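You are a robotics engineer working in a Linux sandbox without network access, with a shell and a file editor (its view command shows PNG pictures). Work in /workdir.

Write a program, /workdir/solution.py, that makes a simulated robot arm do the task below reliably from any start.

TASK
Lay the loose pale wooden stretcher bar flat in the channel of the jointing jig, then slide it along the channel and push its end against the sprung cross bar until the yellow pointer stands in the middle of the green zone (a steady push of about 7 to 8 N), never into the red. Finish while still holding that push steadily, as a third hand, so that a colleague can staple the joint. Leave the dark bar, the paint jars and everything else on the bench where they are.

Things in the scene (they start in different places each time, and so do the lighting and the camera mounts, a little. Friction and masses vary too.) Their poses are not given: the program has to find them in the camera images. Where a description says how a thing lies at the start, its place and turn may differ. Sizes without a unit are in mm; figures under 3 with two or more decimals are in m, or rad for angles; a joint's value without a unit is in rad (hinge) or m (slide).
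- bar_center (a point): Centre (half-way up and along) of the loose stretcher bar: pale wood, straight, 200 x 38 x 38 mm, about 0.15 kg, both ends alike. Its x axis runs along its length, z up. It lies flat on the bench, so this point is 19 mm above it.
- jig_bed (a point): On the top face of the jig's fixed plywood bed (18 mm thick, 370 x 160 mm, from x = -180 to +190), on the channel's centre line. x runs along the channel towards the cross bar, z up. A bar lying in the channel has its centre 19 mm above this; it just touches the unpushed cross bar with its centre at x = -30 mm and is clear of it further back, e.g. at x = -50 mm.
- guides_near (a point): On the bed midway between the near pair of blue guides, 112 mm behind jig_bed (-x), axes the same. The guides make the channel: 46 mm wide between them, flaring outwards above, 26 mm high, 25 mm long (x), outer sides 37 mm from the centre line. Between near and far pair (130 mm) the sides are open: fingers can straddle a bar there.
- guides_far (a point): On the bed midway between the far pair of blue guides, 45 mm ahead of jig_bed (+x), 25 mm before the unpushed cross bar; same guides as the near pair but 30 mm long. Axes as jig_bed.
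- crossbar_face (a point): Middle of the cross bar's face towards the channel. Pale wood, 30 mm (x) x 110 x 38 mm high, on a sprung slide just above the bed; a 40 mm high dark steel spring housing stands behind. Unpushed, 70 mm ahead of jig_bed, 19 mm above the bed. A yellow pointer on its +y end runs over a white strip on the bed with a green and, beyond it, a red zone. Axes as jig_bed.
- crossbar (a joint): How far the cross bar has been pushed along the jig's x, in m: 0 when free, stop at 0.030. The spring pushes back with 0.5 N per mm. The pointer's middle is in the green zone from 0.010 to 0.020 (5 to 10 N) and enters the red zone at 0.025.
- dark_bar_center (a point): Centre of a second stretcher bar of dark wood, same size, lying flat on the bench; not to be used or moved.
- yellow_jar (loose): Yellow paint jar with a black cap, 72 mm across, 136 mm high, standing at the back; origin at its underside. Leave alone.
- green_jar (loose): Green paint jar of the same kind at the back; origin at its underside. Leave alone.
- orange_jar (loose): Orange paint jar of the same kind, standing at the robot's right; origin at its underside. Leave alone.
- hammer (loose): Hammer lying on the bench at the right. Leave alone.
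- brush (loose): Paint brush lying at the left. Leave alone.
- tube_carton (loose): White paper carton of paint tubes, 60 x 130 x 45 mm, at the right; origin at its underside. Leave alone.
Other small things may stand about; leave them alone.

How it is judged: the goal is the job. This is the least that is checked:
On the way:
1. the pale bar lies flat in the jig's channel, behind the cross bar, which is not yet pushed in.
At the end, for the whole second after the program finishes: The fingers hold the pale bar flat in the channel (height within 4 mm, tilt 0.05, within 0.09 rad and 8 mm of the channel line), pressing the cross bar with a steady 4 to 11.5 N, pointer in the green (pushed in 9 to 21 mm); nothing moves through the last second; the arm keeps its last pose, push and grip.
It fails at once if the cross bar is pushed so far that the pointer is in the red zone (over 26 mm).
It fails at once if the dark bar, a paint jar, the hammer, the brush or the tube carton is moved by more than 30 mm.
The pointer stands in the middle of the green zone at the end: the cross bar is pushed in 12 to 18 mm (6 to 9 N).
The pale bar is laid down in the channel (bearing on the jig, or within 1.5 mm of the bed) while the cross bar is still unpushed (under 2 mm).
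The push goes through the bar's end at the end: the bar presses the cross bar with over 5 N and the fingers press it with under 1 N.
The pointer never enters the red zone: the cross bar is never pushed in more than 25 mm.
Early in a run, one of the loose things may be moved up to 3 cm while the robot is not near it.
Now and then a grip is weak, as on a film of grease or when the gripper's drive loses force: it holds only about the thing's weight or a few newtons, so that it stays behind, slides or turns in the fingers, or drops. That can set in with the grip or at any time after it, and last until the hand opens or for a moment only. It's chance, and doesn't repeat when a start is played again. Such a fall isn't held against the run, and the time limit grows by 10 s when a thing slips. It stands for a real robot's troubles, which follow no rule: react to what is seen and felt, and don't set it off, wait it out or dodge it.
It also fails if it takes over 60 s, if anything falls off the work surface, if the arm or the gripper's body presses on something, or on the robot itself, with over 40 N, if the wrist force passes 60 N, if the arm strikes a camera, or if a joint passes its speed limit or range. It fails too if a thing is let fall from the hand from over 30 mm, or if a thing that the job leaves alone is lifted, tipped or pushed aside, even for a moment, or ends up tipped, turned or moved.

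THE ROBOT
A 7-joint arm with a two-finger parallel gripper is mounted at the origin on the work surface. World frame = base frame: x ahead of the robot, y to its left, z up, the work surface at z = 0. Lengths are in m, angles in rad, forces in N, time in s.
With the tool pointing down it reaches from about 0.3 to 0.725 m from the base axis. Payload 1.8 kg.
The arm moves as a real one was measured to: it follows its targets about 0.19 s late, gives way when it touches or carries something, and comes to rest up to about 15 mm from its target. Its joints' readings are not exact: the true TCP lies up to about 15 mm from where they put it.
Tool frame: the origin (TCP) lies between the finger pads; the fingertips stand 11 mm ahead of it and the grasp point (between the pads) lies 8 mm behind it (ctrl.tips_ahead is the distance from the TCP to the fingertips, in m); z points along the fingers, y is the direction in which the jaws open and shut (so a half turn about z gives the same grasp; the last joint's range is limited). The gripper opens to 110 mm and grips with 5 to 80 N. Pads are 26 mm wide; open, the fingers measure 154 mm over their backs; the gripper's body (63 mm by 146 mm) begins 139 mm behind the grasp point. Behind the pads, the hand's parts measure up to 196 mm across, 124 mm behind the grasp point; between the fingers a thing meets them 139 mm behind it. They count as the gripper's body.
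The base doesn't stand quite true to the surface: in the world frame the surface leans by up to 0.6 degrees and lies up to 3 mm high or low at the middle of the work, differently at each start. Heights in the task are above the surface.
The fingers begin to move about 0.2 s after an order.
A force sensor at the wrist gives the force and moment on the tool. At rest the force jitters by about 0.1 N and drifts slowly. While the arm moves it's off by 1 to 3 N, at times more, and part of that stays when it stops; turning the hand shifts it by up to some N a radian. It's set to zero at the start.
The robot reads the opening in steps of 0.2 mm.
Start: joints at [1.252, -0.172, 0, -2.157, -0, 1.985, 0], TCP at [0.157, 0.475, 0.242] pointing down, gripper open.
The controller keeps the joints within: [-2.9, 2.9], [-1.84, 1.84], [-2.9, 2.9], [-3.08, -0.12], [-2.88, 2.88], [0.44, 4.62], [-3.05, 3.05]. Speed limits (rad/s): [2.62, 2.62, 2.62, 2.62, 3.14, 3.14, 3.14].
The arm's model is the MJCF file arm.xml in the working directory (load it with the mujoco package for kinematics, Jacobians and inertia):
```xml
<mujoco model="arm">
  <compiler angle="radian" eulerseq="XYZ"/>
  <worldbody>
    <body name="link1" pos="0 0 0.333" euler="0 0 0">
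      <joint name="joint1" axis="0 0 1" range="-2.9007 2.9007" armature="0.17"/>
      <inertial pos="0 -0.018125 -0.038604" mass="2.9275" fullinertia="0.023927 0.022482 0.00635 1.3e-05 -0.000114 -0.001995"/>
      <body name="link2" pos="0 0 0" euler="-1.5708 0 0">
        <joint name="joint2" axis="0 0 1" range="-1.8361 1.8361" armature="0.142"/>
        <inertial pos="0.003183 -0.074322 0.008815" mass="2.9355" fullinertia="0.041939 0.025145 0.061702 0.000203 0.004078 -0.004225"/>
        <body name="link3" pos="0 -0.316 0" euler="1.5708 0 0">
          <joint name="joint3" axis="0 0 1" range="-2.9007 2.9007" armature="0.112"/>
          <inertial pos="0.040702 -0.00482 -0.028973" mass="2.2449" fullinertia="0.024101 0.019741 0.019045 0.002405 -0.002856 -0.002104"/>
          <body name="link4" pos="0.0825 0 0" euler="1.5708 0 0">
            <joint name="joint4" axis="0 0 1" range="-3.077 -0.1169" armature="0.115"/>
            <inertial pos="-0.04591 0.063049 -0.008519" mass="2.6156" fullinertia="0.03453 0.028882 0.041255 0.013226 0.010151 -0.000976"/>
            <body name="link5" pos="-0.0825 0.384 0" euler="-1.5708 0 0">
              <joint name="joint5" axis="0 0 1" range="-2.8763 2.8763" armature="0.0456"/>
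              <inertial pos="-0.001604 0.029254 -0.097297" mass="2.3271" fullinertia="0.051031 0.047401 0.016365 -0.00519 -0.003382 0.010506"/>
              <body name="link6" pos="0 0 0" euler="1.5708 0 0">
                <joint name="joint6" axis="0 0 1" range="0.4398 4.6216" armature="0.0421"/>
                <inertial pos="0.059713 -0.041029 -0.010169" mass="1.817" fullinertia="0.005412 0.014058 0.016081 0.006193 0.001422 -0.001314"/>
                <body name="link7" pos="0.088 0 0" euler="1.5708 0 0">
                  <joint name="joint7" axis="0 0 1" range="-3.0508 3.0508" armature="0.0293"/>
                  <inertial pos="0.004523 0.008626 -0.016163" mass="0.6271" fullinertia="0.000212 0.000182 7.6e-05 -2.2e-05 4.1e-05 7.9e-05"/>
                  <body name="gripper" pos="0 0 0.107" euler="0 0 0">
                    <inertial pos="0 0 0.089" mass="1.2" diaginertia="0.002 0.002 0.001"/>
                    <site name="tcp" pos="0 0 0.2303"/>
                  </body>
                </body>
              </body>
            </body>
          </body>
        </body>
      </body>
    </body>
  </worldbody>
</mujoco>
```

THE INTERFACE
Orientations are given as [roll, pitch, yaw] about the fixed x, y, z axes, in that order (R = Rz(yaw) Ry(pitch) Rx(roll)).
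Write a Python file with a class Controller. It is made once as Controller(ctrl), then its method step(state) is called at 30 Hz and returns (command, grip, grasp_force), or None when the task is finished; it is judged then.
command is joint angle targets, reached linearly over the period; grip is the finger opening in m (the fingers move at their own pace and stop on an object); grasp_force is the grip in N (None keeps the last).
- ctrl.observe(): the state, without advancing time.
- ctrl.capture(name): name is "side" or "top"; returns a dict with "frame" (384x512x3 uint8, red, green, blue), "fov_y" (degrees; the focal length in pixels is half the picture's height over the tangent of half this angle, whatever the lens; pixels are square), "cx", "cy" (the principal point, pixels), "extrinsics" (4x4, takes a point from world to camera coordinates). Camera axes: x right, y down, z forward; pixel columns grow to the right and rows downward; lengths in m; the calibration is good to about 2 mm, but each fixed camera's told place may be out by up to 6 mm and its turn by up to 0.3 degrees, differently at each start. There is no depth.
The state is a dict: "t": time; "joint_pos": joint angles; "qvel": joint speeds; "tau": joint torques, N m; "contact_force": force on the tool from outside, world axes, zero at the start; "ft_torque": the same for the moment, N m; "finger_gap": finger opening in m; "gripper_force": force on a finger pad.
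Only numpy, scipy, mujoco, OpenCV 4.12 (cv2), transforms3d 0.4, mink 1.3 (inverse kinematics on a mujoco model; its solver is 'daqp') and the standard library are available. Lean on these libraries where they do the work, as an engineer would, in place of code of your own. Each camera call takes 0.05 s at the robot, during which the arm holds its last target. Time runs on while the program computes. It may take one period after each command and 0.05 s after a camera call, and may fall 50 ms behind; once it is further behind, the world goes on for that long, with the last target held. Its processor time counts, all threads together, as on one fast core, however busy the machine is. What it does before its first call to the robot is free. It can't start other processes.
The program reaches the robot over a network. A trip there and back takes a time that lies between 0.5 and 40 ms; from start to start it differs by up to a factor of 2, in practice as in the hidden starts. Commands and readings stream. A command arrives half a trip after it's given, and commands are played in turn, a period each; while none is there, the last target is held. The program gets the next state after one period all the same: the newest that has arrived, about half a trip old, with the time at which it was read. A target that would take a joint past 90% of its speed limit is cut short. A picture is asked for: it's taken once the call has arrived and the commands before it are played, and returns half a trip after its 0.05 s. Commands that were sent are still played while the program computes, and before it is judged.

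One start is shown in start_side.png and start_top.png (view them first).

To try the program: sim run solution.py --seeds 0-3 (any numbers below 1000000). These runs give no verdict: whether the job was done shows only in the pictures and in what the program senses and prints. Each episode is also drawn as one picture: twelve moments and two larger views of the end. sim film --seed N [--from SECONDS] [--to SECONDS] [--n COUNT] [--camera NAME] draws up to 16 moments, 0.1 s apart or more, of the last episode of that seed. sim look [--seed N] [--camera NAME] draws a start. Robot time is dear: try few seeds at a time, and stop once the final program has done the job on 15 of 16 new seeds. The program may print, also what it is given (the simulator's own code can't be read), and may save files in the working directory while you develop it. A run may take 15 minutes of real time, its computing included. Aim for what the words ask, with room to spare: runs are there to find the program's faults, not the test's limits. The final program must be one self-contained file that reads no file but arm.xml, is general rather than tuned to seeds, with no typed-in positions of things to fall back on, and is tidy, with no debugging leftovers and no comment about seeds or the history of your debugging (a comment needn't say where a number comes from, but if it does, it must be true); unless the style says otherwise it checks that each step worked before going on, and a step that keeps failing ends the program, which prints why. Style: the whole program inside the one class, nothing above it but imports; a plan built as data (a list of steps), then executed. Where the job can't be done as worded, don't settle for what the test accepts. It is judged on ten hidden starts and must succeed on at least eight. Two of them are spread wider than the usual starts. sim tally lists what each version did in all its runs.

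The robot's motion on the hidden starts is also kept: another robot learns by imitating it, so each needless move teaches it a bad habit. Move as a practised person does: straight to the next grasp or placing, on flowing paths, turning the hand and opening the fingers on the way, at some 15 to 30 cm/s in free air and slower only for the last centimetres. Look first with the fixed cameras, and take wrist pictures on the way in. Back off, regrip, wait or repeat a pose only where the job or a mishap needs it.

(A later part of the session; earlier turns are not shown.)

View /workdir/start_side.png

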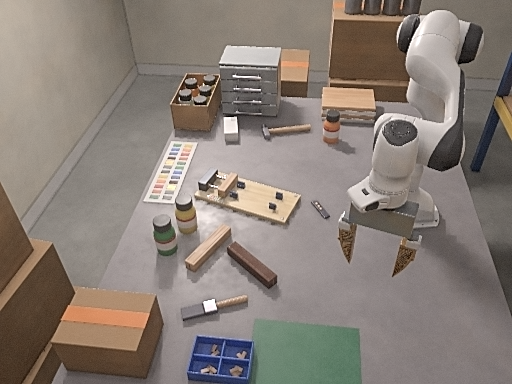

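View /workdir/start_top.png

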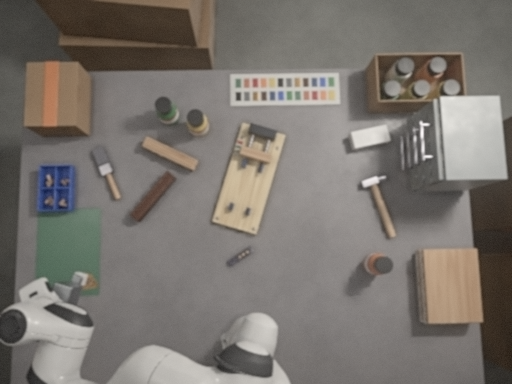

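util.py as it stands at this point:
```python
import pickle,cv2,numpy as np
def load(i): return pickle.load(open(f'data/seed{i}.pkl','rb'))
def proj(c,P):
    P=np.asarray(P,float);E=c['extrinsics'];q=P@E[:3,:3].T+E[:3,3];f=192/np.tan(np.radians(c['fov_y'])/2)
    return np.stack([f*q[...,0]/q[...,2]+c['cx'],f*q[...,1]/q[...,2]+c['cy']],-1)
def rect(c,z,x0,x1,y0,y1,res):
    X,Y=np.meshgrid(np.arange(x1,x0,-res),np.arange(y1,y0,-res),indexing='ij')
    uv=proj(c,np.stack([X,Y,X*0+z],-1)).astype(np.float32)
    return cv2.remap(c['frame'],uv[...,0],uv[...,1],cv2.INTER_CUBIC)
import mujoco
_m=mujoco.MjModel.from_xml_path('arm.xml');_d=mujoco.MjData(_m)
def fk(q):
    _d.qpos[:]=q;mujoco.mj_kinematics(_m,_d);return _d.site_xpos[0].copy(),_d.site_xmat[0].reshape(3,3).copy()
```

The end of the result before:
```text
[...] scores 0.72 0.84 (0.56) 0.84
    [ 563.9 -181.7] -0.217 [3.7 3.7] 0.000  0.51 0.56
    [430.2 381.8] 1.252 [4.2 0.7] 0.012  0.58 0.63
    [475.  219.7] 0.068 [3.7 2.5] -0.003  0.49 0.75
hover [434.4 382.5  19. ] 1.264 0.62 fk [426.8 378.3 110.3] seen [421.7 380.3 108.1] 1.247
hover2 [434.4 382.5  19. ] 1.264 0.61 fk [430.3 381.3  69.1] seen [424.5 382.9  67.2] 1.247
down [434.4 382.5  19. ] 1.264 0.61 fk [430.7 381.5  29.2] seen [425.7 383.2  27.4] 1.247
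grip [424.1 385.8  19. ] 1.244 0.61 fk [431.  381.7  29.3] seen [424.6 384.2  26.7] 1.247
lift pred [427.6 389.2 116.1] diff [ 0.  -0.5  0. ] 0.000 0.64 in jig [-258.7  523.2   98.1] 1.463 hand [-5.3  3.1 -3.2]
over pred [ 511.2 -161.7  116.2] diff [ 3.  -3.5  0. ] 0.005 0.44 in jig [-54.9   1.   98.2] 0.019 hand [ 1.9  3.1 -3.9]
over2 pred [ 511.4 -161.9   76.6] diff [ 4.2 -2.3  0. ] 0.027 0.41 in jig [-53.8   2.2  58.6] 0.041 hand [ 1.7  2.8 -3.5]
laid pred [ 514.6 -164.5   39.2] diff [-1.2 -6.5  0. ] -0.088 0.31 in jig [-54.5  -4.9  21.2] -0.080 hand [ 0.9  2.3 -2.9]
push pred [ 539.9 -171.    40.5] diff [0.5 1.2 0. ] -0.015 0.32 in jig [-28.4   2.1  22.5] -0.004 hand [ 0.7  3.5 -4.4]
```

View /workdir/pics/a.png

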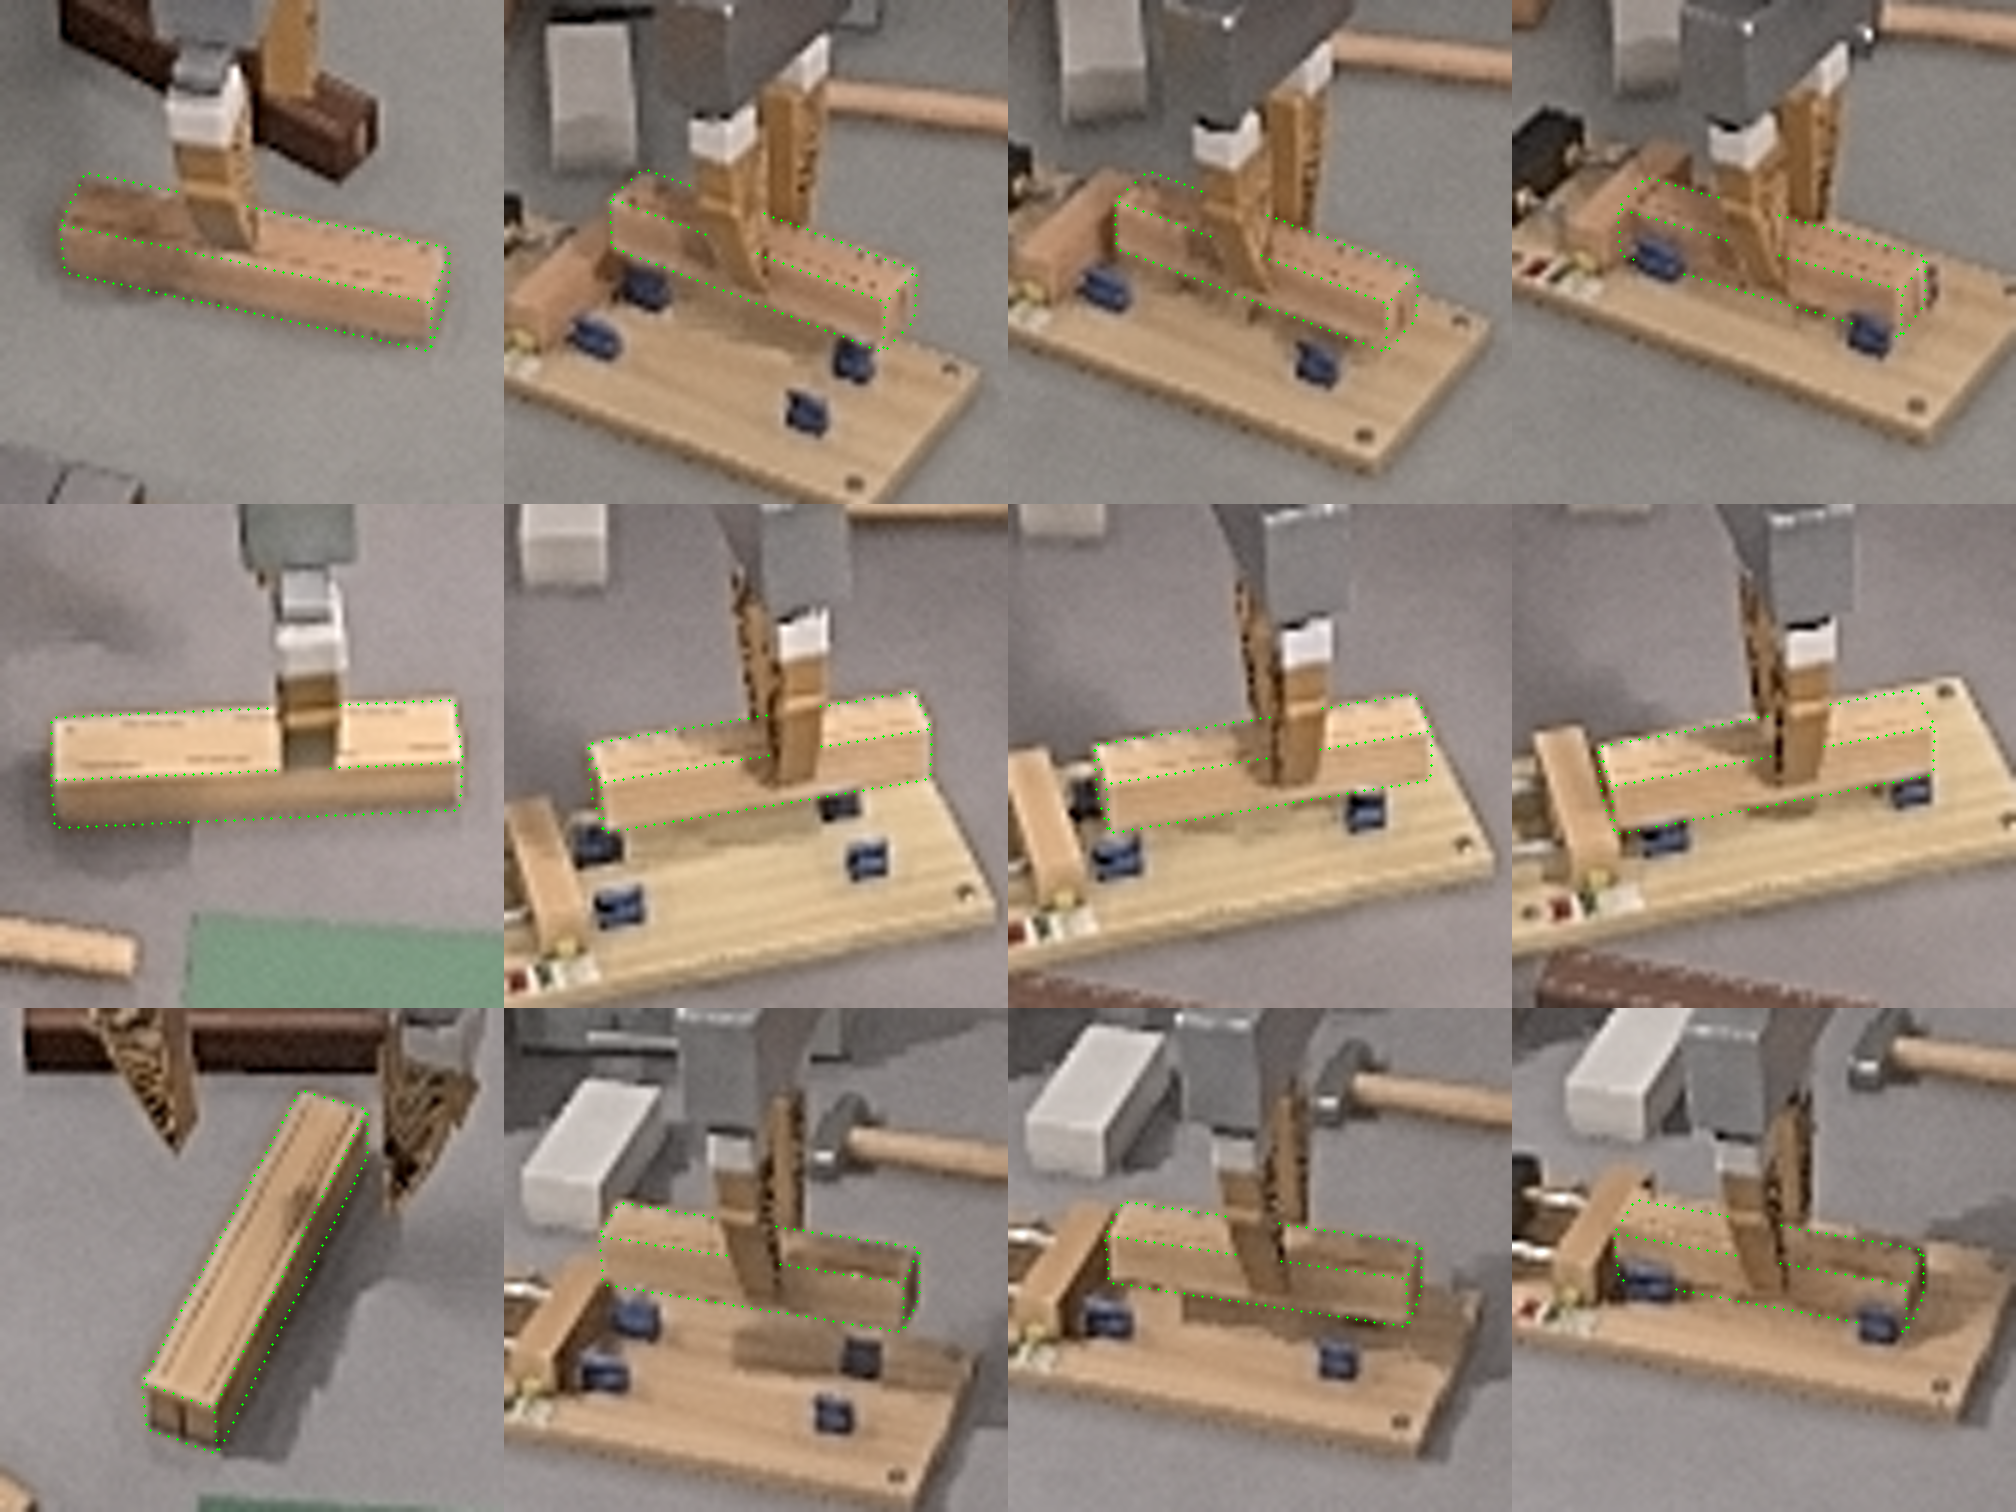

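```bash
cd /workdir; cat > solution.py <<'E'
from collections import deque
from itertools import product

import cv2
import mink
import mujoco
import numpy as np
from scipy.spatial.transform import Rotation


class Controller:
    """Lays the pale stretcher bar in the jig and holds it against the sprung cross bar.

    The top camera finds things; the side camera measures them, and the hand against them.
    Things are kept in the side camera's frame, the arm's targets in the frame of its joint
    readings; `bias` leads from the second to the first. Poses are (x, y, z, yaw).
    Every step is a generator that yields once a period and returns None or what went wrong.
    """

    DT = 1 / 30
    TRIES = 4

    # Things, as boxes: (x range, y range, z range) in the bar's, the jig's and the tool's frame.
    HALF = 0.019
    BAR = ((-0.1, 0.1), (-HALF, HALF), (-HALF, HALF))
    BED_TOP = 0.018
    GUIDE_HEIGHT = 0.026
    BED = ((-0.18, 0.19), (-0.08, 0.08), (-BED_TOP, 0))
    CROSSBAR = ((0.07, 0.1), (-0.055, 0.055), (0.001, 0.039))
    HOUSING = ((0.155, 0.185), (-0.05, 0.05), (0, 0.04))
    GUIDES = tuple(product(((-0.1245, -0.0995), (0.03, 0.06)),
                           ((-0.037, -0.023), (0.023, 0.037)), ((0, GUIDE_HEIGHT),)))
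    HAND_BODY = ((-0.0235, 0.0235), (-0.072, 0.072), (-0.214, -0.145))
    WRIST = ((-0.045, 0.045), (-0.045, 0.045), (-0.45, -0.228))
    JAR_HEIGHT, JAR_RADIUS = 0.136, 0.036
    FACES = np.array([[0, 1, 3, 2], [4, 6, 7, 5], [0, 4, 5, 1], [2, 3, 7, 6], [0, 2, 6, 4], [1, 5, 7, 3]])

    # The job. LAY_X and TOUCH_X are places of the bar's centre along the channel.
    LAY_X, TOUCH_X = -0.05, -0.03
    PUSH, SPRING = 0.015, 500.0
    GRASP_HEIGHT = 0.003  # TCP above the bar's centre
    GRIP_FORCE, BAR_WEIGHT, BEARING_FORCE = 50.0, 1.5, 2.5
    CRUISE = 0.28

    # The arm's servo: joint and tool springs and dampers, joint friction, delay in periods.
    JOINT_K = np.array([40.0, 30, 50, 25, 35, 25, 10])
    JOINT_D = np.array([4.0, 6, 5, 5, 3, 2, 1])
    TOOL_K = np.repeat([400.0, 15], 3)
    TOOL_D = np.repeat([37.0, 2], 3)
    FRICTION = np.array([0.3, 1.1, 0, 0.7, 0, 0.65, 0.38])
    DELAY = 4
    MOVING = [0, 1, 3, 4, 5, 6]  # the elbow's swivel stays at zero

    ZOOM = 3
    COLOUR_MIX = np.array([[0.33, 0.34, 0.33], [1.2, 0, -1.2], [0.7, -1.4, 0.7]], np.float32)

    def __init__(self, ctrl):
        self.ctrl = ctrl
        self.model = mujoco.MjModel.from_xml_path("arm.xml")
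        self.data = mujoco.MjData(self.model)
        self.arm = mink.Configuration(self.model)
        self.tool_task = mink.FrameTask("tcp", "site", position_cost=1.0, orientation_cost=0.3)
        self.elbow_task = mink.PostureTask(self.model, cost=[0, 0, 0.1, 0, 0, 0, 0])
        self.elbow_task.set_target(np.zeros(7))

        self.state = ctrl.observe()
        self.arm.update(self.state["joint_pos"])
        self.tcp, self.axes = self.forward(self.state["joint_pos"])
        self.home = np.r_[self.tcp, self.yaw_of(self.axes)]
        self.goal = self.home.copy()  # where the strokes under way will end
        self.strokes = []
        self.clock = 0.0
        self.sent = deque([self.home] * (self.DELAY + 1), maxlen=self.DELAY + 1)
        self.trim = np.zeros(6)  # offset to the target that cancels the tracking error
        self.load = np.zeros(3)  # force the tool is to exert
        self.forces = deque([self.state["contact_force"]], maxlen=4)
        self.tare = np.zeros(3)
        self.mode = "free"  # "free", "guided", "bearing" or "still"
        self.command = self.state["joint_pos"]
        self.opening, self.grip_force = self.state["finger_gap"], self.GRIP_FORCE

        self.bias = np.zeros(3)
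        self.first = None  # the first picture of each camera
        self.jig = self.bar = self.dark = None
        self.jars = np.zeros((0, 2))
        self.in_hand = np.zeros(3)  # the bar's centre in the tool frame

        # Name, action, the action that mends a failure, and the step to go on from after it.
        self.plan = [
            ("survey", self.survey, None, "survey"),
            ("reach", self.reach, self.withdraw, "survey"),
            ("grip", self.grip, self.withdraw, "survey"),
            ("carry", self.carry, self.withdraw, "survey"),
            ("lay", self.lay, self.withdraw, "survey"),
            ("push", self.push, self.withdraw, "survey"),
        ]
        self.runner = self.execute()

    # ------------------------------------------------------------------ running the plan

    def step(self, state):
        self.state = state
        self.tcp, self.axes = self.forward(state["joint_pos"])
        self.forces.append(state["contact_force"])
        try:
            next(self.runner)
        except StopIteration:
            return None
        if self.mode != "still":
            self.command = self.servo()
        self.clock += self.DT
        return self.command, self.opening, self.grip_force

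    def execute(self):
        names = [step[0] for step in self.plan]
        failures = dict.fromkeys(names, 0)
        index = 0
        while index < len(self.plan):
            name, action, mend, resume = self.plan[index]
            fault = yield from action()
            if fault is None:
                index += 1
                continue
            failures[name] += 1
            if failures[name] == self.TRIES:
                print(f"Giving up, step '{name}' keeps failing: {fault}.")
                return
            print(f"Step '{name}' failed: {fault}.")
            if mend:
                yield from mend()
            index = names.index(resume)

    # ------------------------------------------------------------------ the steps

    def survey(self):
        """Finds the jig, both bars and the jars."""
        top, side = self.picture("top"), self.picture("side")
        pale, dark = self.wood_maps(top)
        if self.jig is None:
            spot = self.scan(top, pale, self.BED_TOP, (0.37, 0.16), 0.03)[0][1]
            fits = [self.fit_both(top, side, self.jig_parts(), spot + [0, 0, 0, turn]) for turn in (0, np.pi)]
            score, jig, shift = max(fits, key=lambda fit: fit[0])
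            if score < 0.35:
                return "the jig is not to be seen"
            self.jig, self.top_shift, self.first = jig, shift, {"top": top, "side": side}
        top = self.shifted(top, self.top_shift)
        self.jars = self.find_jars(top, side)
        self.dark = self.find_bar(top, side, dark)
        self.bar = self.find_bar(top, side, pale)
        if self.bar is None:
            return "the pale bar is not to be seen"
        yield

    def reach(self):
        """Comes down with the fingers on both sides of the bar, looking again on the way."""
        grasp = self.choose_grasp()
        self.stroke(grasp + [0, 0, 0.085, 0], self.CRUISE)
        yield from self.until_left(0.3)
        self.stroke(self.goal - [0, 0, 0.02, 0], 0.1)
        yield from self.until_left(0.45)
        side = self.picture("side")
        if not self.find_hand(side):
            return "the hand is not to be seen"
        hand = self.hand_parts(side)
        bar, score = self.fit_flat(side, [self.box(self.BAR)], self.bar, 0.04, 0.25, hand)
        if score < 0.25:
            return "the pale bar is no longer where it was"
        self.bar = bar
        yield
        if self.dark is not None:
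            dark, score = self.fit_flat(side, [self.box(self.BAR)], self.dark, 0.036, 0.1,
                                        hand + self.placed([self.box(self.BAR)], bar))
            if score > 0.4:
                self.dark = dark
        grasp = self.choose_grasp()
        sideways = np.linalg.norm((grasp - self.goal)[:2])
        self.stroke(np.r_[grasp[:2], self.goal[2], grasp[3]], 0.15, ramp=0.3)
        if sideways > 0.02:
            yield from self.until_left(0.25)
        self.tare = self.force()
        self.stroke(grasp, 0.11)
        while self.left() > 0:
            yield
            if (self.force() - self.tare)[2] > 5:
                self.halt()
                if self.goal[2] > grasp[2] + 0.012:
                    return "a finger came down on something"
                self.stroke(self.goal + [0, 0, 0.007, 0], 0.05, ramp=0.2)
                yield from self.until_left(0)

    def grip(self):
        self.opening, self.grip_force = 0.0, self.GRIP_FORCE
        gaps = deque(maxlen=3)
        for _ in range(45):
            yield
            gaps.append(self.state["finger_gap"])
            if self.state["gripper_force"] > 0.5 and len(gaps) == 3 and np.ptp(gaps) < 0.0005:
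                break
        if not self.holding():
            return f"the fingers closed to {1000 * gaps[-1]:.0f} mm, not on the bar"
        self.in_hand = self.axes.T @ (self.bar[:3] - self.tcp - self.bias) * [1, 0, 1]

    def carry(self):
        """Lifts the bar, takes it over the channel and lines it up there by eye."""
        self.load = np.array([0, 0, self.BAR_WEIGHT])
        height = self.carry_height()
        self.stroke(self.goal + [0, 0, height + self.HALF - self.bar[2], 0], 0.22, ramp=0.4)
        yield from self.until_left(0.42, self.holding)
        if self.holding():
            self.stroke(self.over_channel(self.LAY_X, height - self.BED_TOP), self.CRUISE)
            yield from self.until_left(0.3, self.holding)
        if self.holding():
            self.stroke(self.over_channel(self.LAY_X, 0.06), 0.15)
            yield from self.until_left(0.35, self.holding)
        if not self.holding():
            return "the bar slipped out of the fingers"
        return self.find_held_bar(self.picture("side"))

    def lay(self):
        """Lowers the bar, giving way to the guides, until it bears on the bed."""
        target = self.over_channel(self.LAY_X, self.GUIDE_HEIGHT + 0.016)
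        self.stroke(target, 0.08, ramp=0.3)
        yield from self.until_left(0.3)
        self.stroke(self.over_channel(self.LAY_X, -0.016), 0.04, ramp=0.3)
        while self.left() > 0 and self.holding():
            if self.bar_in_jig()[2] > self.HALF + self.GUIDE_HEIGHT + 0.005:
                self.tare = self.force()
            else:
                self.mode = "guided"
                if self.contact()[2] > 2:
                    break
            yield
        self.halt()
        self.mode = "bearing"
        self.load = np.array([0, 0, self.BAR_WEIGHT - self.BEARING_FORCE])
        heights = deque(maxlen=7)
        for _ in range(90):
            if not self.holding():
                return "the bar slipped out of the fingers"
            heights.append(self.bar_in_jig()[2] - self.HALF)
            if len(heights) == 7 and np.ptp(heights) < 0.0007 and self.contact()[2] > 1.2:
                return None if heights[-1] < self.GUIDE_HEIGHT / 2 else "the bar rests on the guides"
            yield
        return "the bar does not come to bear on the bed"

    def push(self):
        """Slides the bar against the cross bar and pushes until that is seen to stand right."""
        along = np.r_[self.turned(self.jig[3])[:, 0], 0]
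        touch = self.TOUCH_X
        self.stroke(self.goal + along * (touch + self.PUSH - 0.001 - self.bar_in_jig()[0]), 0.03, ramp=0.4)
        for look in range(6):
            places = deque(maxlen=6)
            for _ in range(120):
                pushed = np.clip(self.bar_in_jig()[0] + 0.003 * (self.left() > 0.3) - touch, 0, self.PUSH)
                self.load[:2] = along[:2] * (self.SPRING * pushed + 0.7)
                places.append(self.bar_in_jig()[0])
                if -self.contact()[0] > 13:
                    return "the bar is blocked"
                if self.left() == 0 and len(places) == 6 and np.ptp(places) < 0.0003:
                    break
                yield
            self.mode = "still"
            pushed = self.crossbar_travel(self.picture("side"))
            if abs(pushed - self.PUSH) < 0.0012:
                return None
            self.mode = "bearing"
            touch = self.bar_in_jig()[0] - pushed
            self.stroke(self.goal + along * np.clip(self.PUSH - pushed, -0.005, 0.005), 0.02, ramp=0.3)
        return "the cross bar does not follow"

    def withdraw(self):
        """Lets go and clears the cameras' view."""
        self.halt()
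        self.mode, self.load = "free", np.zeros(3)
        self.opening = 0.07
        yield from self.pause(0.5)
        self.stroke(np.r_[self.goal[:2], self.home[2], self.goal[3]], self.CRUISE)
        yield from self.until_left(0.5)
        self.stroke(self.home, self.CRUISE)
        yield from self.until_left(0)

    # ------------------------------------------------------------------ choosing targets

    def choose_grasp(self):
        """The tool's pose for the grasp; sets the opening to the room beside the bar."""
        yaws = self.bar[3] + np.pi * np.arange(-3, 4)
        jig_yaw = self.nearest_half_turn(self.jig[3], 0)
        yaw = min(yaws, key=lambda y: abs(y - self.goal[3]) + 1.2 * abs(y - jig_yaw))
        axes = self.turned(yaw)
        rim = [jar + self.JAR_RADIUS * self.turned(a)[:2, 0] for jar in self.jars for a in np.arange(0, 6.28, 0.3)]
        if self.dark is not None:
            grid = np.array(list(product(np.linspace(-0.1, 0.1, 41), (-self.HALF, 0, self.HALF), (0,))))
            rim += list(self.placed([grid], self.dark)[0][:, :2])
        rim = (np.reshape(rim, (-1, 2)) - self.bar[:2]) @ axes[:2, :2]

        def play(offset):
            room = np.min(np.abs(rim[np.abs(rim[:, 0] - offset) < 0.022, 1]), initial=1.0)
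            return min((room - self.HALF - 0.022) / 2, 0.02)

        offset = max((0, -0.01, 0.01, -0.018, 0.018), key=lambda d: min(play(d), 0.012) - 0.05 * abs(d))
        self.opening = 2 * (self.HALF + max(play(offset), 0.006))
        return np.r_[self.bar[:3] + offset * axes[:, 0] + [0, 0, self.GRASP_HEIGHT] - self.bias, yaw]

    def over_channel(self, x, height):
        """The tool's pose that has the bar's centre at x in the channel, its underside at that height."""
        yaw = self.nearest_half_turn(self.jig[3], 0) - self.yaw_bias
        centre = self.jig[:3] + self.turned(self.jig[3]) @ [x, 0, height + self.HALF]
        return np.r_[centre - self.downward(yaw) @ self.in_hand - self.bias, yaw]

    yaw_bias = 0.0

    def carry_height(self):
        """Height of the bar's underside on the way: over the jars only if it passes near one."""
        low = 0.095
        for pose in np.linspace(self.goal, self.over_channel(self.LAY_X, 0), 25):
            local = np.abs((self.jars - (pose[:2] + self.bias[:2])) @ self.turned(pose[3])[:2, :2])
            gaps = np.linalg.norm(np.maximum(local - [0.1, self.HALF], 0), axis=1) - self.JAR_RADIUS
            if np.any(gaps < 0.045):
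                return self.JAR_HEIGHT + 0.03
        return low

    # ------------------------------------------------------------------ feeling

    def force(self):
        return np.mean(self.forces, axis=0)

    def contact(self):
        """Force on the bar from the jig, in the jig's axes."""
        return (self.force() - self.tare) @ self.turned(self.jig[3])

    def holding(self):
        return 0.032 < self.state["finger_gap"] < 0.042

    def bar_in_jig(self):
        return (self.tcp + self.bias + self.axes @ self.in_hand - self.jig[:3]) @ self.turned(self.jig[3])

    # ------------------------------------------------------------------ moving

    def stroke(self, target, speed, ramp=0.5):
        """Adds a smooth move from the present goal to the target; overlapping strokes blend."""
        change = target - self.goal
        span = max(np.linalg.norm(change[:3]) / speed, abs(change[3]) / 1.3, 0.6 * ramp)
        self.strokes.append((change, self.clock, span, ramp))
        self.goal = np.array(target)

    def path(self, time):
        def eased(t, ramp):
            u = min(max(t / ramp, 0), 1)
            return ramp * (u ** 3 - u ** 4 / 2) + max(t - ramp, 0)

        pose = self.goal.copy()
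        for change, start, span, ramp in self.strokes:
            pose -= change * (1 - (eased(time - start, ramp) - eased(time - start - span, ramp)) / span)
        return pose

    def left(self):
        """Seconds until the last stroke has ended."""
        return max([start + span + ramp - self.clock for _, start, span, ramp in self.strokes] + [0])

    def until_left(self, seconds, going_well=lambda: True):
        while self.left() > seconds and going_well():
            yield

    def pause(self, seconds):
        for _ in range(round(seconds / self.DT)):
            yield

    def halt(self):
        """Drops the strokes under way and stays where the arm has got to."""
        self.goal, self.strokes = self.sent[0].copy(), []
        self.sent.extend([self.goal] * self.DELAY)

    def servo(self):
        """Joint targets that make the soft, damped arm follow the path and exert the load."""
        before, pose, after = (self.path(self.clock + k * self.DT) for k in (-1, 0, 1))
        velocity, acceleration = (np.r_[v[:3], 0, 0, v[3]] for v in
                                  ((after - before) / (2 * self.DT), (after - 2 * pose + before) / self.DT ** 2))
        self.correct(np.linalg.norm(velocity[:3]))
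        self.sent.append(pose)

        turn = mink.SO3.from_matrix(self.downward(pose[3]))
        self.tool_task.set_target(mink.SE3.from_rotation_and_translation(turn, pose[:3]))
        for _ in range(2):
            change = mink.solve_ik(self.arm, [self.tool_task, self.elbow_task], 1.0, "daqp", damping=1e-6)
            self.arm.integrate_inplace(change, 1.0)

        data = self.data
        data.qpos[:] = self.arm.q
        mujoco.mj_forward(self.model, data)
        tool, flange, inverse = np.zeros((6, 7)), np.zeros((6, 7)), np.zeros((7, 6))
        mujoco.mj_jacSite(self.model, data, tool[:3], tool[3:], self.model.site("tcp").id)
        mujoco.mj_jacBody(self.model, data, flange[:3], flange[3:], self.model.body("gripper").id)
        inverse[self.MOVING] = np.linalg.pinv(tool[:, self.MOVING], rcond=0.01)
        stiffness = np.diag(self.JOINT_K) + flange.T * self.TOOL_K @ flange
        damping = np.diag(self.JOINT_D) + flange.T * self.TOOL_D @ flange
        speeds, torque = inverse @ velocity, np.zeros(7)
        mujoco.mj_mulM(self.model, data, torque, inverse @ acceleration)
        torque += damping @ speeds + self.FRICTION * np.tanh(speeds / 0.015) + tool[:3].T @ self.load
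        return self.arm.q + inverse @ self.trim + np.linalg.solve(stiffness, torque)

    def correct(self, speed):
        """Integrates the tracking error; in the channel, the force across it and from the bed instead."""
        due = self.sent[0]
        error = np.r_[due[:3] - self.tcp, Rotation.from_matrix(self.downward(due[3]) @ self.axes.T).as_rotvec()]
        rate = 2.5 * error / (1 + (speed / 0.1) ** 2)
        if self.mode != "free":
            axes, force = self.turned(self.jig[3]), self.contact()
            local = rate[:3] @ axes
            local[1] = 0.005 * (force[1] - np.clip(force[1], -0.5, 0.5))
            if self.mode == "bearing":
                local[2] = 0.005 * (force[2] - self.BEARING_FORCE)
            rate[:3] = axes @ local
        self.trim = np.clip(self.trim + rate * self.DT, -np.repeat([0.035, 0.06], 3), np.repeat([0.035, 0.06], 3))

    def forward(self, joints):
        self.data.qpos[:] = joints
        mujoco.mj_kinematics(self.model, self.data)
        site = self.data.site("tcp")
        return site.xpos.copy(), site.xmat.reshape(3, 3).copy()

    # ------------------------------------------------------------------ finding things

    def picture(self, name):
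        """A picture, with where the joint readings had the tool when it was taken."""
        shot = dict(self.ctrl.capture(name))
        state = self.ctrl.observe()
        shot["tcp"], shot["axes"] = self.forward(state["joint_pos"] - 0.025 * state["qvel"])
        shot["gap"] = state["finger_gap"]
        return shot

    @staticmethod
    def balanced(shot):
        """The picture in units of the bench's grey."""
        frame = shot["frame"].astype(np.float32)
        return frame / np.median(frame[100:300:3, 120:380:3].reshape(-1, 3), axis=0)

    def wood_maps(self, shot):
        """How much each pixel looks like pale wood, and like dark wood."""
        frame = self.balanced(shot)
        light = frame.mean(axis=2) + 1e-3
        warm = np.clip((frame[..., 0] - frame[..., 2]) / light / 0.25, 0, 1)
        pale = warm * np.clip((light - 0.7) / 0.2, 0, 1)
        return pale, warm - pale

    def bench_grid(self, z, pitch=0.005):
        ticks = np.arange(-0.65, 0.65, pitch)
        x, y = np.meshgrid(ticks + 0.45, ticks)
        return np.stack([x, y, np.full_like(x, z)], axis=-1)

    def sample(self, shot, image, points):
        return cv2.remap(image, self.project(shot, points).astype(np.float32), None, cv2.INTER_LINEAR)

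    def scan(self, shot, likeness, z, size, margin):
        """Places within reach where a rectangle of this size stands out, best first: (score, pose)."""
        pitch = 0.005
        grid = self.bench_grid(z, pitch)
        plan = self.sample(shot, likeness, grid)
        radius = np.linalg.norm(grid[..., :2], axis=-1)
        reach = ((radius > 0.25) & (radius < 0.78) & (grid[..., 0] > 0.15)).astype(np.uint8)
        inner = tuple(int(s / pitch) | 1 for s in size)
        outer = tuple(n + 2 * round(margin / pitch) for n in inner)
        found = []
        for yaw in np.arange(-np.pi / 2, np.pi / 2, 0.08):
            turn = cv2.getRotationMatrix2D((len(plan) / 2, len(plan) / 2), np.degrees(yaw), 1)
            view = cv2.warpAffine(plan, turn, plan.shape)
            inside, total = (cv2.boxFilter(view, -1, k, normalize=False) for k in (inner, outer))
            contrast = inside / np.prod(inner) - (total - inside) / (np.prod(outer) - np.prod(inner))
            _, score, _, at = cv2.minMaxLoc(contrast, cv2.warpAffine(reach, turn, plan.shape))
            xy = grid[0, 0, :2] + pitch * cv2.invertAffineTransform(turn) @ [*at, 1]
            found.append((score, np.r_[xy, z, yaw]))
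        distinct = []
        for score, pose in sorted(found, key=lambda f: -f[0]):
            if all(np.linalg.norm(pose[:2] - other[:2]) > 0.08 for _, other in distinct):
                distinct.append((score, pose))
        return distinct

    def find_bar(self, top, side, likeness):
        """The pose of the thing of this colour that has a bar's size in both pictures, or None."""
        fits = []
        for contrast, spot in self.scan(top, likeness, 0.025, (0.2, 0.045), 0.02)[:2]:
            if contrast > 0.4:
                spot[2] = self.HALF
                score, pose, _ = self.fit_both(top, side, [self.box(self.BAR)], spot)
                fits.append((score + contrast, pose))
        score, pose = max(fits, key=lambda fit: fit[0], default=(0, None))
        return pose if score > 0.9 else None

    def find_jars(self, top, side):
        """The jars' places: where both cameras see black at the height of a cap."""
        grid = self.bench_grid(self.JAR_HEIGHT - 0.006)
        black = np.ones(grid.shape[:2], bool)
        for shot in (top, side):
            seen = self.sample(shot, self.balanced(shot), grid)
            black &= (seen.max(axis=2) < 0.72) & (seen.min(axis=2) > 0) & (np.ptp(seen, axis=2) < 0.12)
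        count, labels = cv2.connectedComponents(cv2.erode(black.astype(np.uint8), np.ones((4, 4))))
        return np.reshape([grid[labels == k, :2].mean(axis=0) for k in range(1, count)], (-1, 2))

    def find_hand(self, side):
        """Sets the bias from where the hand is seen."""
        parts = self.hand_parts(side)
        points, normals = self.outline(side, parts[:-1], parts[-1:])
        ray = side["tcp"] - self.eye(side)
        across = np.cross(ray, [0, 0, 1])
        moves = [v / np.linalg.norm(v) for v in (across, np.cross(across, ray))]
        shift, score = self.search(side, points, normals, moves, [0.027] * 2, [0.003] * 2, self.first["side"])
        if score > 0.24:
            self.bias = self.bias + shift @ moves
        return score > 0.24

    def find_held_bar(self, side):
        """Corrects the bias and the turn from where the bar is seen in the hand."""
        centre = side["tcp"] + self.bias + side["axes"] @ self.in_hand
        bar = self.box(self.BAR) @ side["axes"].T + centre
        points, normals = self.outline(side, [bar], self.hand_parts(side))
        moves = [np.array([1, 0, 0]), np.array([0, 1, -0.2]), np.cross([0, 0, 1], points - centre)]
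        shift, score = self.search(side, points, normals, moves, [0.021, 0.024, 0.08], [0.003, 0.003, 0.02],
                                   self.first["side"])
        if score < 0.25:
            return "the bar does not sit right in the hand"
        self.bias = self.bias + shift[:2] @ moves[:2]
        self.yaw_bias = 0.7 * shift[2]

    def crossbar_travel(self, side):
        """How far the cross bar has moved since the first picture."""
        parts = self.placed(self.jig_parts(), self.jig)
        centre = side["tcp"] + self.bias + side["axes"] @ self.in_hand
        hiding = parts[2:] + [self.box(self.BAR) @ side["axes"].T + centre]
        along = self.turned(self.jig[3])[:, 0]
        travel = []
        for shot, guess, span in ((self.first["side"], 0, 0.004), (side, self.PUSH, 0.018)):
            points, normals = self.outline(shot, [parts[1] + guess * along], hiding)
            travel.append(guess + self.search(shot, points, normals, [along], [span], [0.001])[0][0])
        return travel[1] - travel[0]

    # ------------------------------------------------------------------ fitting outlines to pictures

    def fit_both(self, top, side, parts, pose):
        """Fits a flat-lying thing in the top picture, then in the side one: (score, pose, shift between)."""
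        rough, top_score = self.fit_flat(top, parts, pose, 0.02, 0.08)
        pose, side_score = self.fit_flat(side, parts, rough, 0.032, 0.04)
        return (top_score + side_score) / 2, pose, (pose - rough)[:3]

    def fit_flat(self, shot, parts, pose, span, turn, hiding=()):
        """Slides and turns a thing on the bench until its edges match the picture's."""
        for pitch in ((0.004, 0.004, 0.04), (0.002, 0.002, 0.015)):
            points, normals = self.outline(shot, self.placed(parts, pose), hiding)
            moves = [np.array([1, 0, 0]), np.array([0, 1, 0]), np.cross([0, 0, 1], points - pose[:3])]
            shift, score = self.search(shot, points, normals, moves, (span, span, turn), pitch)
            pose = pose + [shift[0], shift[1], 0, shift[2]]
            span, turn = 0.004, 0.03
        return pose, score

    def search(self, shot, points, normals, moves, spans, pitches, background=None):
        """The amounts of the moves that lay the outline best on the picture's edges, and how well (0 to 1).

        With a background, only edges count that were not already in that picture.
        """
        if len(points) < 10:
            return np.zeros(len(moves)), 0.0
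        pixels = self.project(shot, points)
        slopes = np.stack([(self.project(shot, points + 1e-3 * move) - pixels) / 1e-3 for move in moves])
        low = np.clip(pixels.min(axis=0) - 18, 0, [500, 372]).astype(int)
        high = np.maximum(pixels.max(axis=0) + 18, low + 8).astype(int)
        window = np.s_[low[1]:high[1], low[0]:high[0]]
        patch = shot["frame"][window].astype(np.float32)
        fields = [self.edge_field(patch)]
        if background is not None:
            fields.append(self.edge_field(patch - background["frame"][window]))
        origin = ((pixels - low + 0.5) * self.ZOOM - 0.5).astype(np.float32)
        slopes = (slopes * self.ZOOM).astype(np.float32)
        cos2, sin2 = np.float32([normals[:, 0] ** 2 - normals[:, 1] ** 2, 2 * normals[:, 0] * normals[:, 1]])

        best, pitches = np.zeros(len(moves)), np.array(pitches, float)
        counts = np.round(np.array(spans) / pitches)
        for every in (2 if np.prod(2 * counts + 1) > 1000 else 1, 1, 1):
            ticks = [np.arange(-n, n + 1) * pitch for n, pitch in zip(counts, pitches)]
            trials = best + np.stack(np.meshgrid(*ticks), axis=-1).reshape(-1, len(moves))
            where = origin[::every] + np.tensordot(trials.astype(np.float32), slopes[:, ::every], 1)
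            seen = [cv2.remap(field, where, None, cv2.INTER_LINEAR) for field in fields]
            energy = np.min([s[..., 0] * cos2[::every] + s[..., 1] * sin2[::every] for s in seen], axis=0)
            edge = np.sqrt(np.maximum(energy, 0))
            scores = (edge / (edge + 15)).mean(axis=1)
            best, pitches, counts = trials[scores.argmax()], pitches / 2.5, [2] * len(moves)
        return best, float(scores.max())

    def edge_field(self, patch):
        """The enlarged patch's edges in brightness and colour, as vectors of twice their angle."""
        big = cv2.resize(cv2.transform(patch, self.COLOUR_MIX), None, fx=self.ZOOM, fy=self.ZOOM,
                         interpolation=cv2.INTER_CUBIC)
        big = cv2.GaussianBlur(big, (0, 0), 1.5)
        gx, gy = (cv2.Sobel(big, cv2.CV_32F, *order, scale=self.ZOOM / 8) for order in ((1, 0), (0, 1)))
        total = np.ones((1, 3), np.float32)
        return cv2.merge([cv2.transform(gx * gx - gy * gy, total), cv2.transform(2 * gx * gy, total)])

    def outline(self, shot, parts, hiding=()):
        """Points on the visible edges of six-sided parts, and the edges' normals in the picture."""
        eye = self.eye(shot)
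        solids = [self.face_planes(part) for part in [*parts, *hiding]]
        points, normals = [], []
        for part, (outward, distance) in zip(parts, solids):
            pixels = self.project(shot, part)
            facing = self.FACES[outward @ eye > distance]
            for a, b in sorted({tuple(sorted((face[k - 1], face[k]))) for face in facing for k in range(4)}):
                dx, dy = pixels[b] - pixels[a]
                count = int(np.hypot(dx, dy) / 1.5)
                if count > 1:
                    points.append(part[a] + np.outer((np.arange(count) + 0.5) / count, part[b] - part[a]))
                    normals.append(np.tile([-dy, dx] / np.hypot(dx, dy), (count, 1)))
        points, normals = np.vstack(points), np.vstack(normals)
        visible = np.ones(len(points), bool)
        for outward, distance in solids:
            heading = (eye - points) @ outward.T + 1e-12
            crossing = (distance - 0.0005 - points @ outward.T) / heading
            visible &= np.where(heading < 0, crossing, 0).max(axis=1) >= np.where(heading > 0, crossing, 1).min(axis=1)
        return points[visible], normals[visible]

    # ------------------------------------------------------------------ geometry

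    def jig_parts(self):
        return [self.box(part) for part in (self.BED, self.CROSSBAR, self.HOUSING, *self.GUIDES)]

    def hand_parts(self, shot):
        """The hand as it stood in a picture: body, fingers, their roots and mounts, and last the wrist."""
        parts, half = [self.box(self.HAND_BODY)], shot["gap"] / 2
        sections = ((0.013, 0.043, -0.107), (0.012, 0.006, self.ctrl.tips_ahead))
        for sign in (-1, 1):
            finger = np.array([[x * width, half + y * thickness, z]
                               for x in (-1, 1) for y in (0, 1) for width, thickness, z in sections])
            root = self.box(((-0.013, 0.013), (half, half + 0.012), (-0.145, -0.107)))
            mount = self.box(((-0.015, 0.015), (half + 0.012, half + 0.042), (-0.131, -0.107)))
            parts += [part * [1, sign, 1] for part in (finger, root, mount)]
        return [part @ shot["axes"].T + shot["tcp"] + self.bias for part in parts + [self.box(self.WRIST)]]

    def face_planes(self, part):
        faces = part[self.FACES]
        outward = np.cross(faces[:, 2] - faces[:, 0], faces[:, 3] - faces[:, 1])
        middles = faces.mean(axis=1)
        outward *= (np.sign(np.sum((middles - part.mean(axis=0)) * outward, axis=1))
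                    / np.linalg.norm(outward, axis=1))[:, None]
        return outward, np.sum(outward * middles, axis=1)

    def placed(self, parts, pose):
        return [part @ self.turned(pose[3]).T + pose[:3] for part in parts]

    def downward(self, yaw):
        return self.turned(yaw) * [1, -1, -1]

    @staticmethod
    def box(ranges):
        return np.array(list(product(*ranges)), float)

    @staticmethod
    def turned(yaw):
        return Rotation.from_euler("z", yaw).as_matrix()

    @staticmethod
    def yaw_of(axes):
        return np.arctan2(axes[1, 0], axes[0, 0])

    @staticmethod
    def nearest_half_turn(yaw, near):
        return yaw + np.pi * np.round((near - yaw) / np.pi)

    @staticmethod
    def eye(shot):
        return np.linalg.inv(shot["extrinsics"])[:3, 3]

    @staticmethod
    def shifted(shot, shift):
        """The picture, with its camera moved by shift."""
        extrinsics = shot["extrinsics"].copy()
        extrinsics[:3, 3] -= extrinsics[:3, :3] @ shift
        return dict(shot, extrinsics=extrinsics)

    @staticmethod
    def project(shot, points):
        local = points @ shot["extrinsics"][:3, :3].T + shot["extrinsics"][:3, 3]
        focal = shot["frame"].shape[0] / 2 / np.tan(np.radians(shot["fov_y"]) / 2)
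        return focal * local[..., :2] / local[..., 2:] + [shot["cx"], shot["cy"]]
E
cat > harness.py <<'E'

import pickle, time
Base=Controller
class Controller(Base):
    def __init__(s,ctrl):
        s.log=[];s.pics=[];s.phase='';np.set_printoptions(precision=1,suppress=True,linewidth=200)
        Base.__init__(s,ctrl)
        def wrap(n,f):
            def g():
                s.phase=n; r=yield from f()
                print('%.2f'%s.state['t'],n,r or '', 'bias',s.bias*1e3,'inhand',s.in_hand*1e3,'open %.0f'%(s.opening*1e3), *(('bar',s.bar_in_jig()*1e3,'F',s.contact()) if n in('carry','lay','push','hold') else ()))
                return r
            return g
        s.plan=[(p[0],wrap(p[0],p[1]))+tuple(p[2:]) for p in s.plan]
    def picture(s,n):
        r=Base.picture(s,n);s.pics.append(dict(r,name=n,phase=s.phase,st=s.ctrl.observe(),bias=s.bias.copy(),in_hand=s.in_hand.copy(),bar=s.bar,i=len(s.log)));return r
    def search(s,shot,*a,**k):
        r=Base.search(s,shot,*a,**k)
        if s.phase not in('survey','push','hold') and a[3][0]>.005: print('   fit',s.phase,r[0]*1e3,'%.2f'%r[1])
        return r
    def crossbar_travel(s,side):
        r=Base.crossbar_travel(s,side);print('   %.2f travel'%s.state['t'],r if r is None else round(r*1e3,1),'x',s.bar_in_jig()*1e3,'F',s.contact());return r
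    def step(s,st):
        r=Base.step(s,st)
        s.log.append(dict(st,q=s.command.copy(),p=s.sent[-1].copy(),due=s.sent[0].copy(),trim=s.trim.copy(),phase=s.phase,mode=s.mode,tare=s.tare.copy(),bj=s.bar_in_jig() if s.jig is not None else np.zeros(3),load=s.load.copy(),opening=s.opening))
        if r is None:
            s.phase='end';s.picture('side')
            tag='%d'%(time.time()*100%1e7);pickle.dump(dict(log=s.log,pics=s.pics,jig=s.jig,jars=s.jars,dark=s.dark,top_shift=s.top_shift),open('data/r%s.pkl'%tag,'wb'));print('TAG',tag)
        return r
E
cat > go.sh <<'E'
cat solution.py harness.py $2 > dev.py; sim run dev.py --seeds $1 | tee last.txt
python - <<'P'
import re,os
for blk in re.split(r'(?m)^(?=seed \d+: )',open('last.txt').read()):
    a=re.match(r'seed (\d+)',blk);b=re.search(r'TAG (\d+)',blk)
    if a and b: os.rename(f'data/r{b[1]}.pkl',f'data/run{a[1]}.pkl')
P
E
cat > off.py <<'E'
from util import *
import solution,time
np.set_printoptions(precision=3,suppress=True,linewidth=200)
class Fake:
    tips_ahead=.011
    def __init__(s,d): s.d=d
    def observe(s): return s.d['state']
    def capture(s,n): return s.d[n][0]
if __name__=='__main__':
  for i in range(12):
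    c=solution.Controller(Fake(load(i)));t=time.time();r=list(c.survey());t=time.time()-t;g=c.choose_grasp();c.goal=g
    print(i,'%.2f'%t,c.jig,c.bar,c.dark,'%.3f'%c.opening,c.carry_height(),c.jars.round(2).tolist())
E
OMP_NUM_THREADS=1 python off.py
```

```text
0 0.39 [ 0.574 -0.148  0.018 -0.377] [ 0.526  0.313  0.019 -0.108] [ 0.571  0.175  0.019 -0.487] 0.076 0.095 [[0.9, -0.64], [1.02, -0.63], [0.82, -0.59], [0.9, -0.53], [0.82, -0.48], [0.97, -0.33], [0.29, -0.38], [0.96, -0.2], [0.91, 0.08], [0.78, 0.18], [0.77, 0.3]]
1 0.36 [ 0.53  -0.014  0.018  0.368] [0.424 0.433 0.019 0.144] [ 0.515  0.176  0.019 -0.18 ] 0.078 0.095 [[0.9, -0.64], [0.82, -0.59], [0.9, -0.54], [0.82, -0.49], [0.23, -0.4], [0.94, -0.35], [1.02, -0.35], [0.99, -0.25], [1.0, -0.2], [0.98, -0.15], [0.76, 0.17], [0.76, 0.28]]
2 0.44 [ 0.574 -0.159  0.018 -0.328] [ 0.519  0.342  0.019 -0.354] [ 0.557  0.2    0.019 -0.045] 0.078 0.095 [[0.92, -0.64], [0.84, -0.58], [0.92, -0.53], [0.84, -0.48], [0.25, -0.35], [-0.05, -0.33], [-0.06, -0.32], [-0.11, -0.13], [0.75, 0.19], [0.71, 0.28]]
3 0.43 [ 0.552 -0.223  0.018  0.049] [0.577 0.333 0.019 1.235] [ 0.446  0.189  0.019 -0.196] 0.078 0.095 [[0.9, -0.65], [1.01, -0.34], [0.83, -0.6], [0.91, -0.55], [0.83, -0.5], [0.28, -0.42], [0.59, -0.39], [-0.13, -0.17], [0.98, 0.04], [1.03, -0.04], [1.06, -0.02], [1.04, -0.01], [1.08, -0.01], [-0.02, 0.08], [0.77, 0.14], [0.66, 0.62]]
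4 0.44 [ 0.566 -0.05   0.018 -0.322] [0.476 0.294 0.019 1.027] [0.596 0.161 0.019 0.154] 0.078 0.095 [[0.91, -0.64], [0.82, -0.59], [0.91, -0.53], [0.83, -0.48], [0.27, -0.36], [0.79, 0.19], [0.73, 0.29]]
5 0.45 [ 0.549 -0.15   0.018 -0.168] [ 0.423  0.266  0.019 -0.192] [ 0.435  0.409  0.019 -0.382] 0.078 0.095 [[0.9, -0.64], [0.82, -0.59], [0.91, -0.53], [0.82, -0.48], [0.03, -0.48], [0.05, -0.46], [0.3, -0.37], [0.09, -0.36], [0.96, -0.26], [0.92, -0.1], [0.77, 0.17], [0.7, 0.31], [0.9, 0.49]]
6 0.44 [ 0.521 -0.178  0.018 -0.096] [ 0.497  0.264  0.019 -0.4  ] [0.45  0.386 0.019 0.28 ] 0.078 0.095 [[0.91, -0.65], [0.83, -0.6], [0.91, -0.54], [0.69, -0.54], [0.83, -0.5], [0.28, -0.39], [1.02, -0.32], [0.79, 0.18], [0.75, 0.33]]
7 0.46 [ 0.568 -0.178  0.018 -0.215] [0.434 0.382 0.019 1.264] [0.478 0.222 0.019 0.062] 0.078 0.095 [[0.91, -0.65], [0.83, -0.59], [0.92, -0.54], [0.55, -0.53], [0.83, -0.49], [0.46, -0.46], [0.23, -0.44], [0.59, -0.44], [0.73, -0.45], [0.6, -0.38], [-0.01, 0.12]]
8 0.47 [ 0.565 -0.144  0.018  0.236] [0.513 0.183 0.019 1.457] [ 0.456  0.354  0.019 -0.141] 0.078 0.095 [[0.9, -0.65], [0.53, -0.59], [0.71, -0.55], [0.82, -0.6], [0.61, -0.55], [0.9, -0.55], [0.59, -0.53], [0.82, -0.51], [0.64, -0.49], [0.72, -0.04], [0.11, 0.18], [0.73, 0.18], [0.19, 0.2], [0.73, 0.33]]
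9 0.50 [ 0.512 -0.217  0.018  0.222] [ 0.433  0.327  0.019 -0.856] [ 0.342  0.27   0.019 -0.567] 0.072 0.166 [[0.82, -0.57], [0.91, -0.51], [0.82, -0.47], [0.11, -0.36], [0.27, -0.36], [0.95, -0.34], [0.96, -0.18], [1.04, -0.15], [0.92, -0.05], [0.92, 0.0], [0.92, 0.11], [0.78, 0.19], [0.28, 0.19], [0.73, 0.28]]
10 0.46 [ 0.524 -0.127  0.018 -0.266] [0.462 0.376 0.019 0.765] [0.534 0.22  0.019 0.07 ] 0.078 0.095 [[0.82, -0.58], [0.9, -0.52], [0.82, -0.47], [0.28, -0.38], [0.71, 0.14], [0.73, 0.27]]
11 0.46 [ 0.506 -0.224  0.018 -0.375] [ 0.577  0.257  0.019 -1.34 ] [0.546 0.409 0.019 0.029] 0.078 0.095 [[0.33, -0.64], [0.91, -0.65], [0.55, -0.6], [0.74, -0.61], [0.83, -0.6], [0.33, -0.58], [0.53, -0.55], [0.71, -0.54], [0.91, -0.54], [0.84, -0.5], [0.97, -0.39], [0.27, -0.38], [0.12, 0.14], [0.16, 0.18], [0.79, 0.18], [0.76, 0.34]]
```

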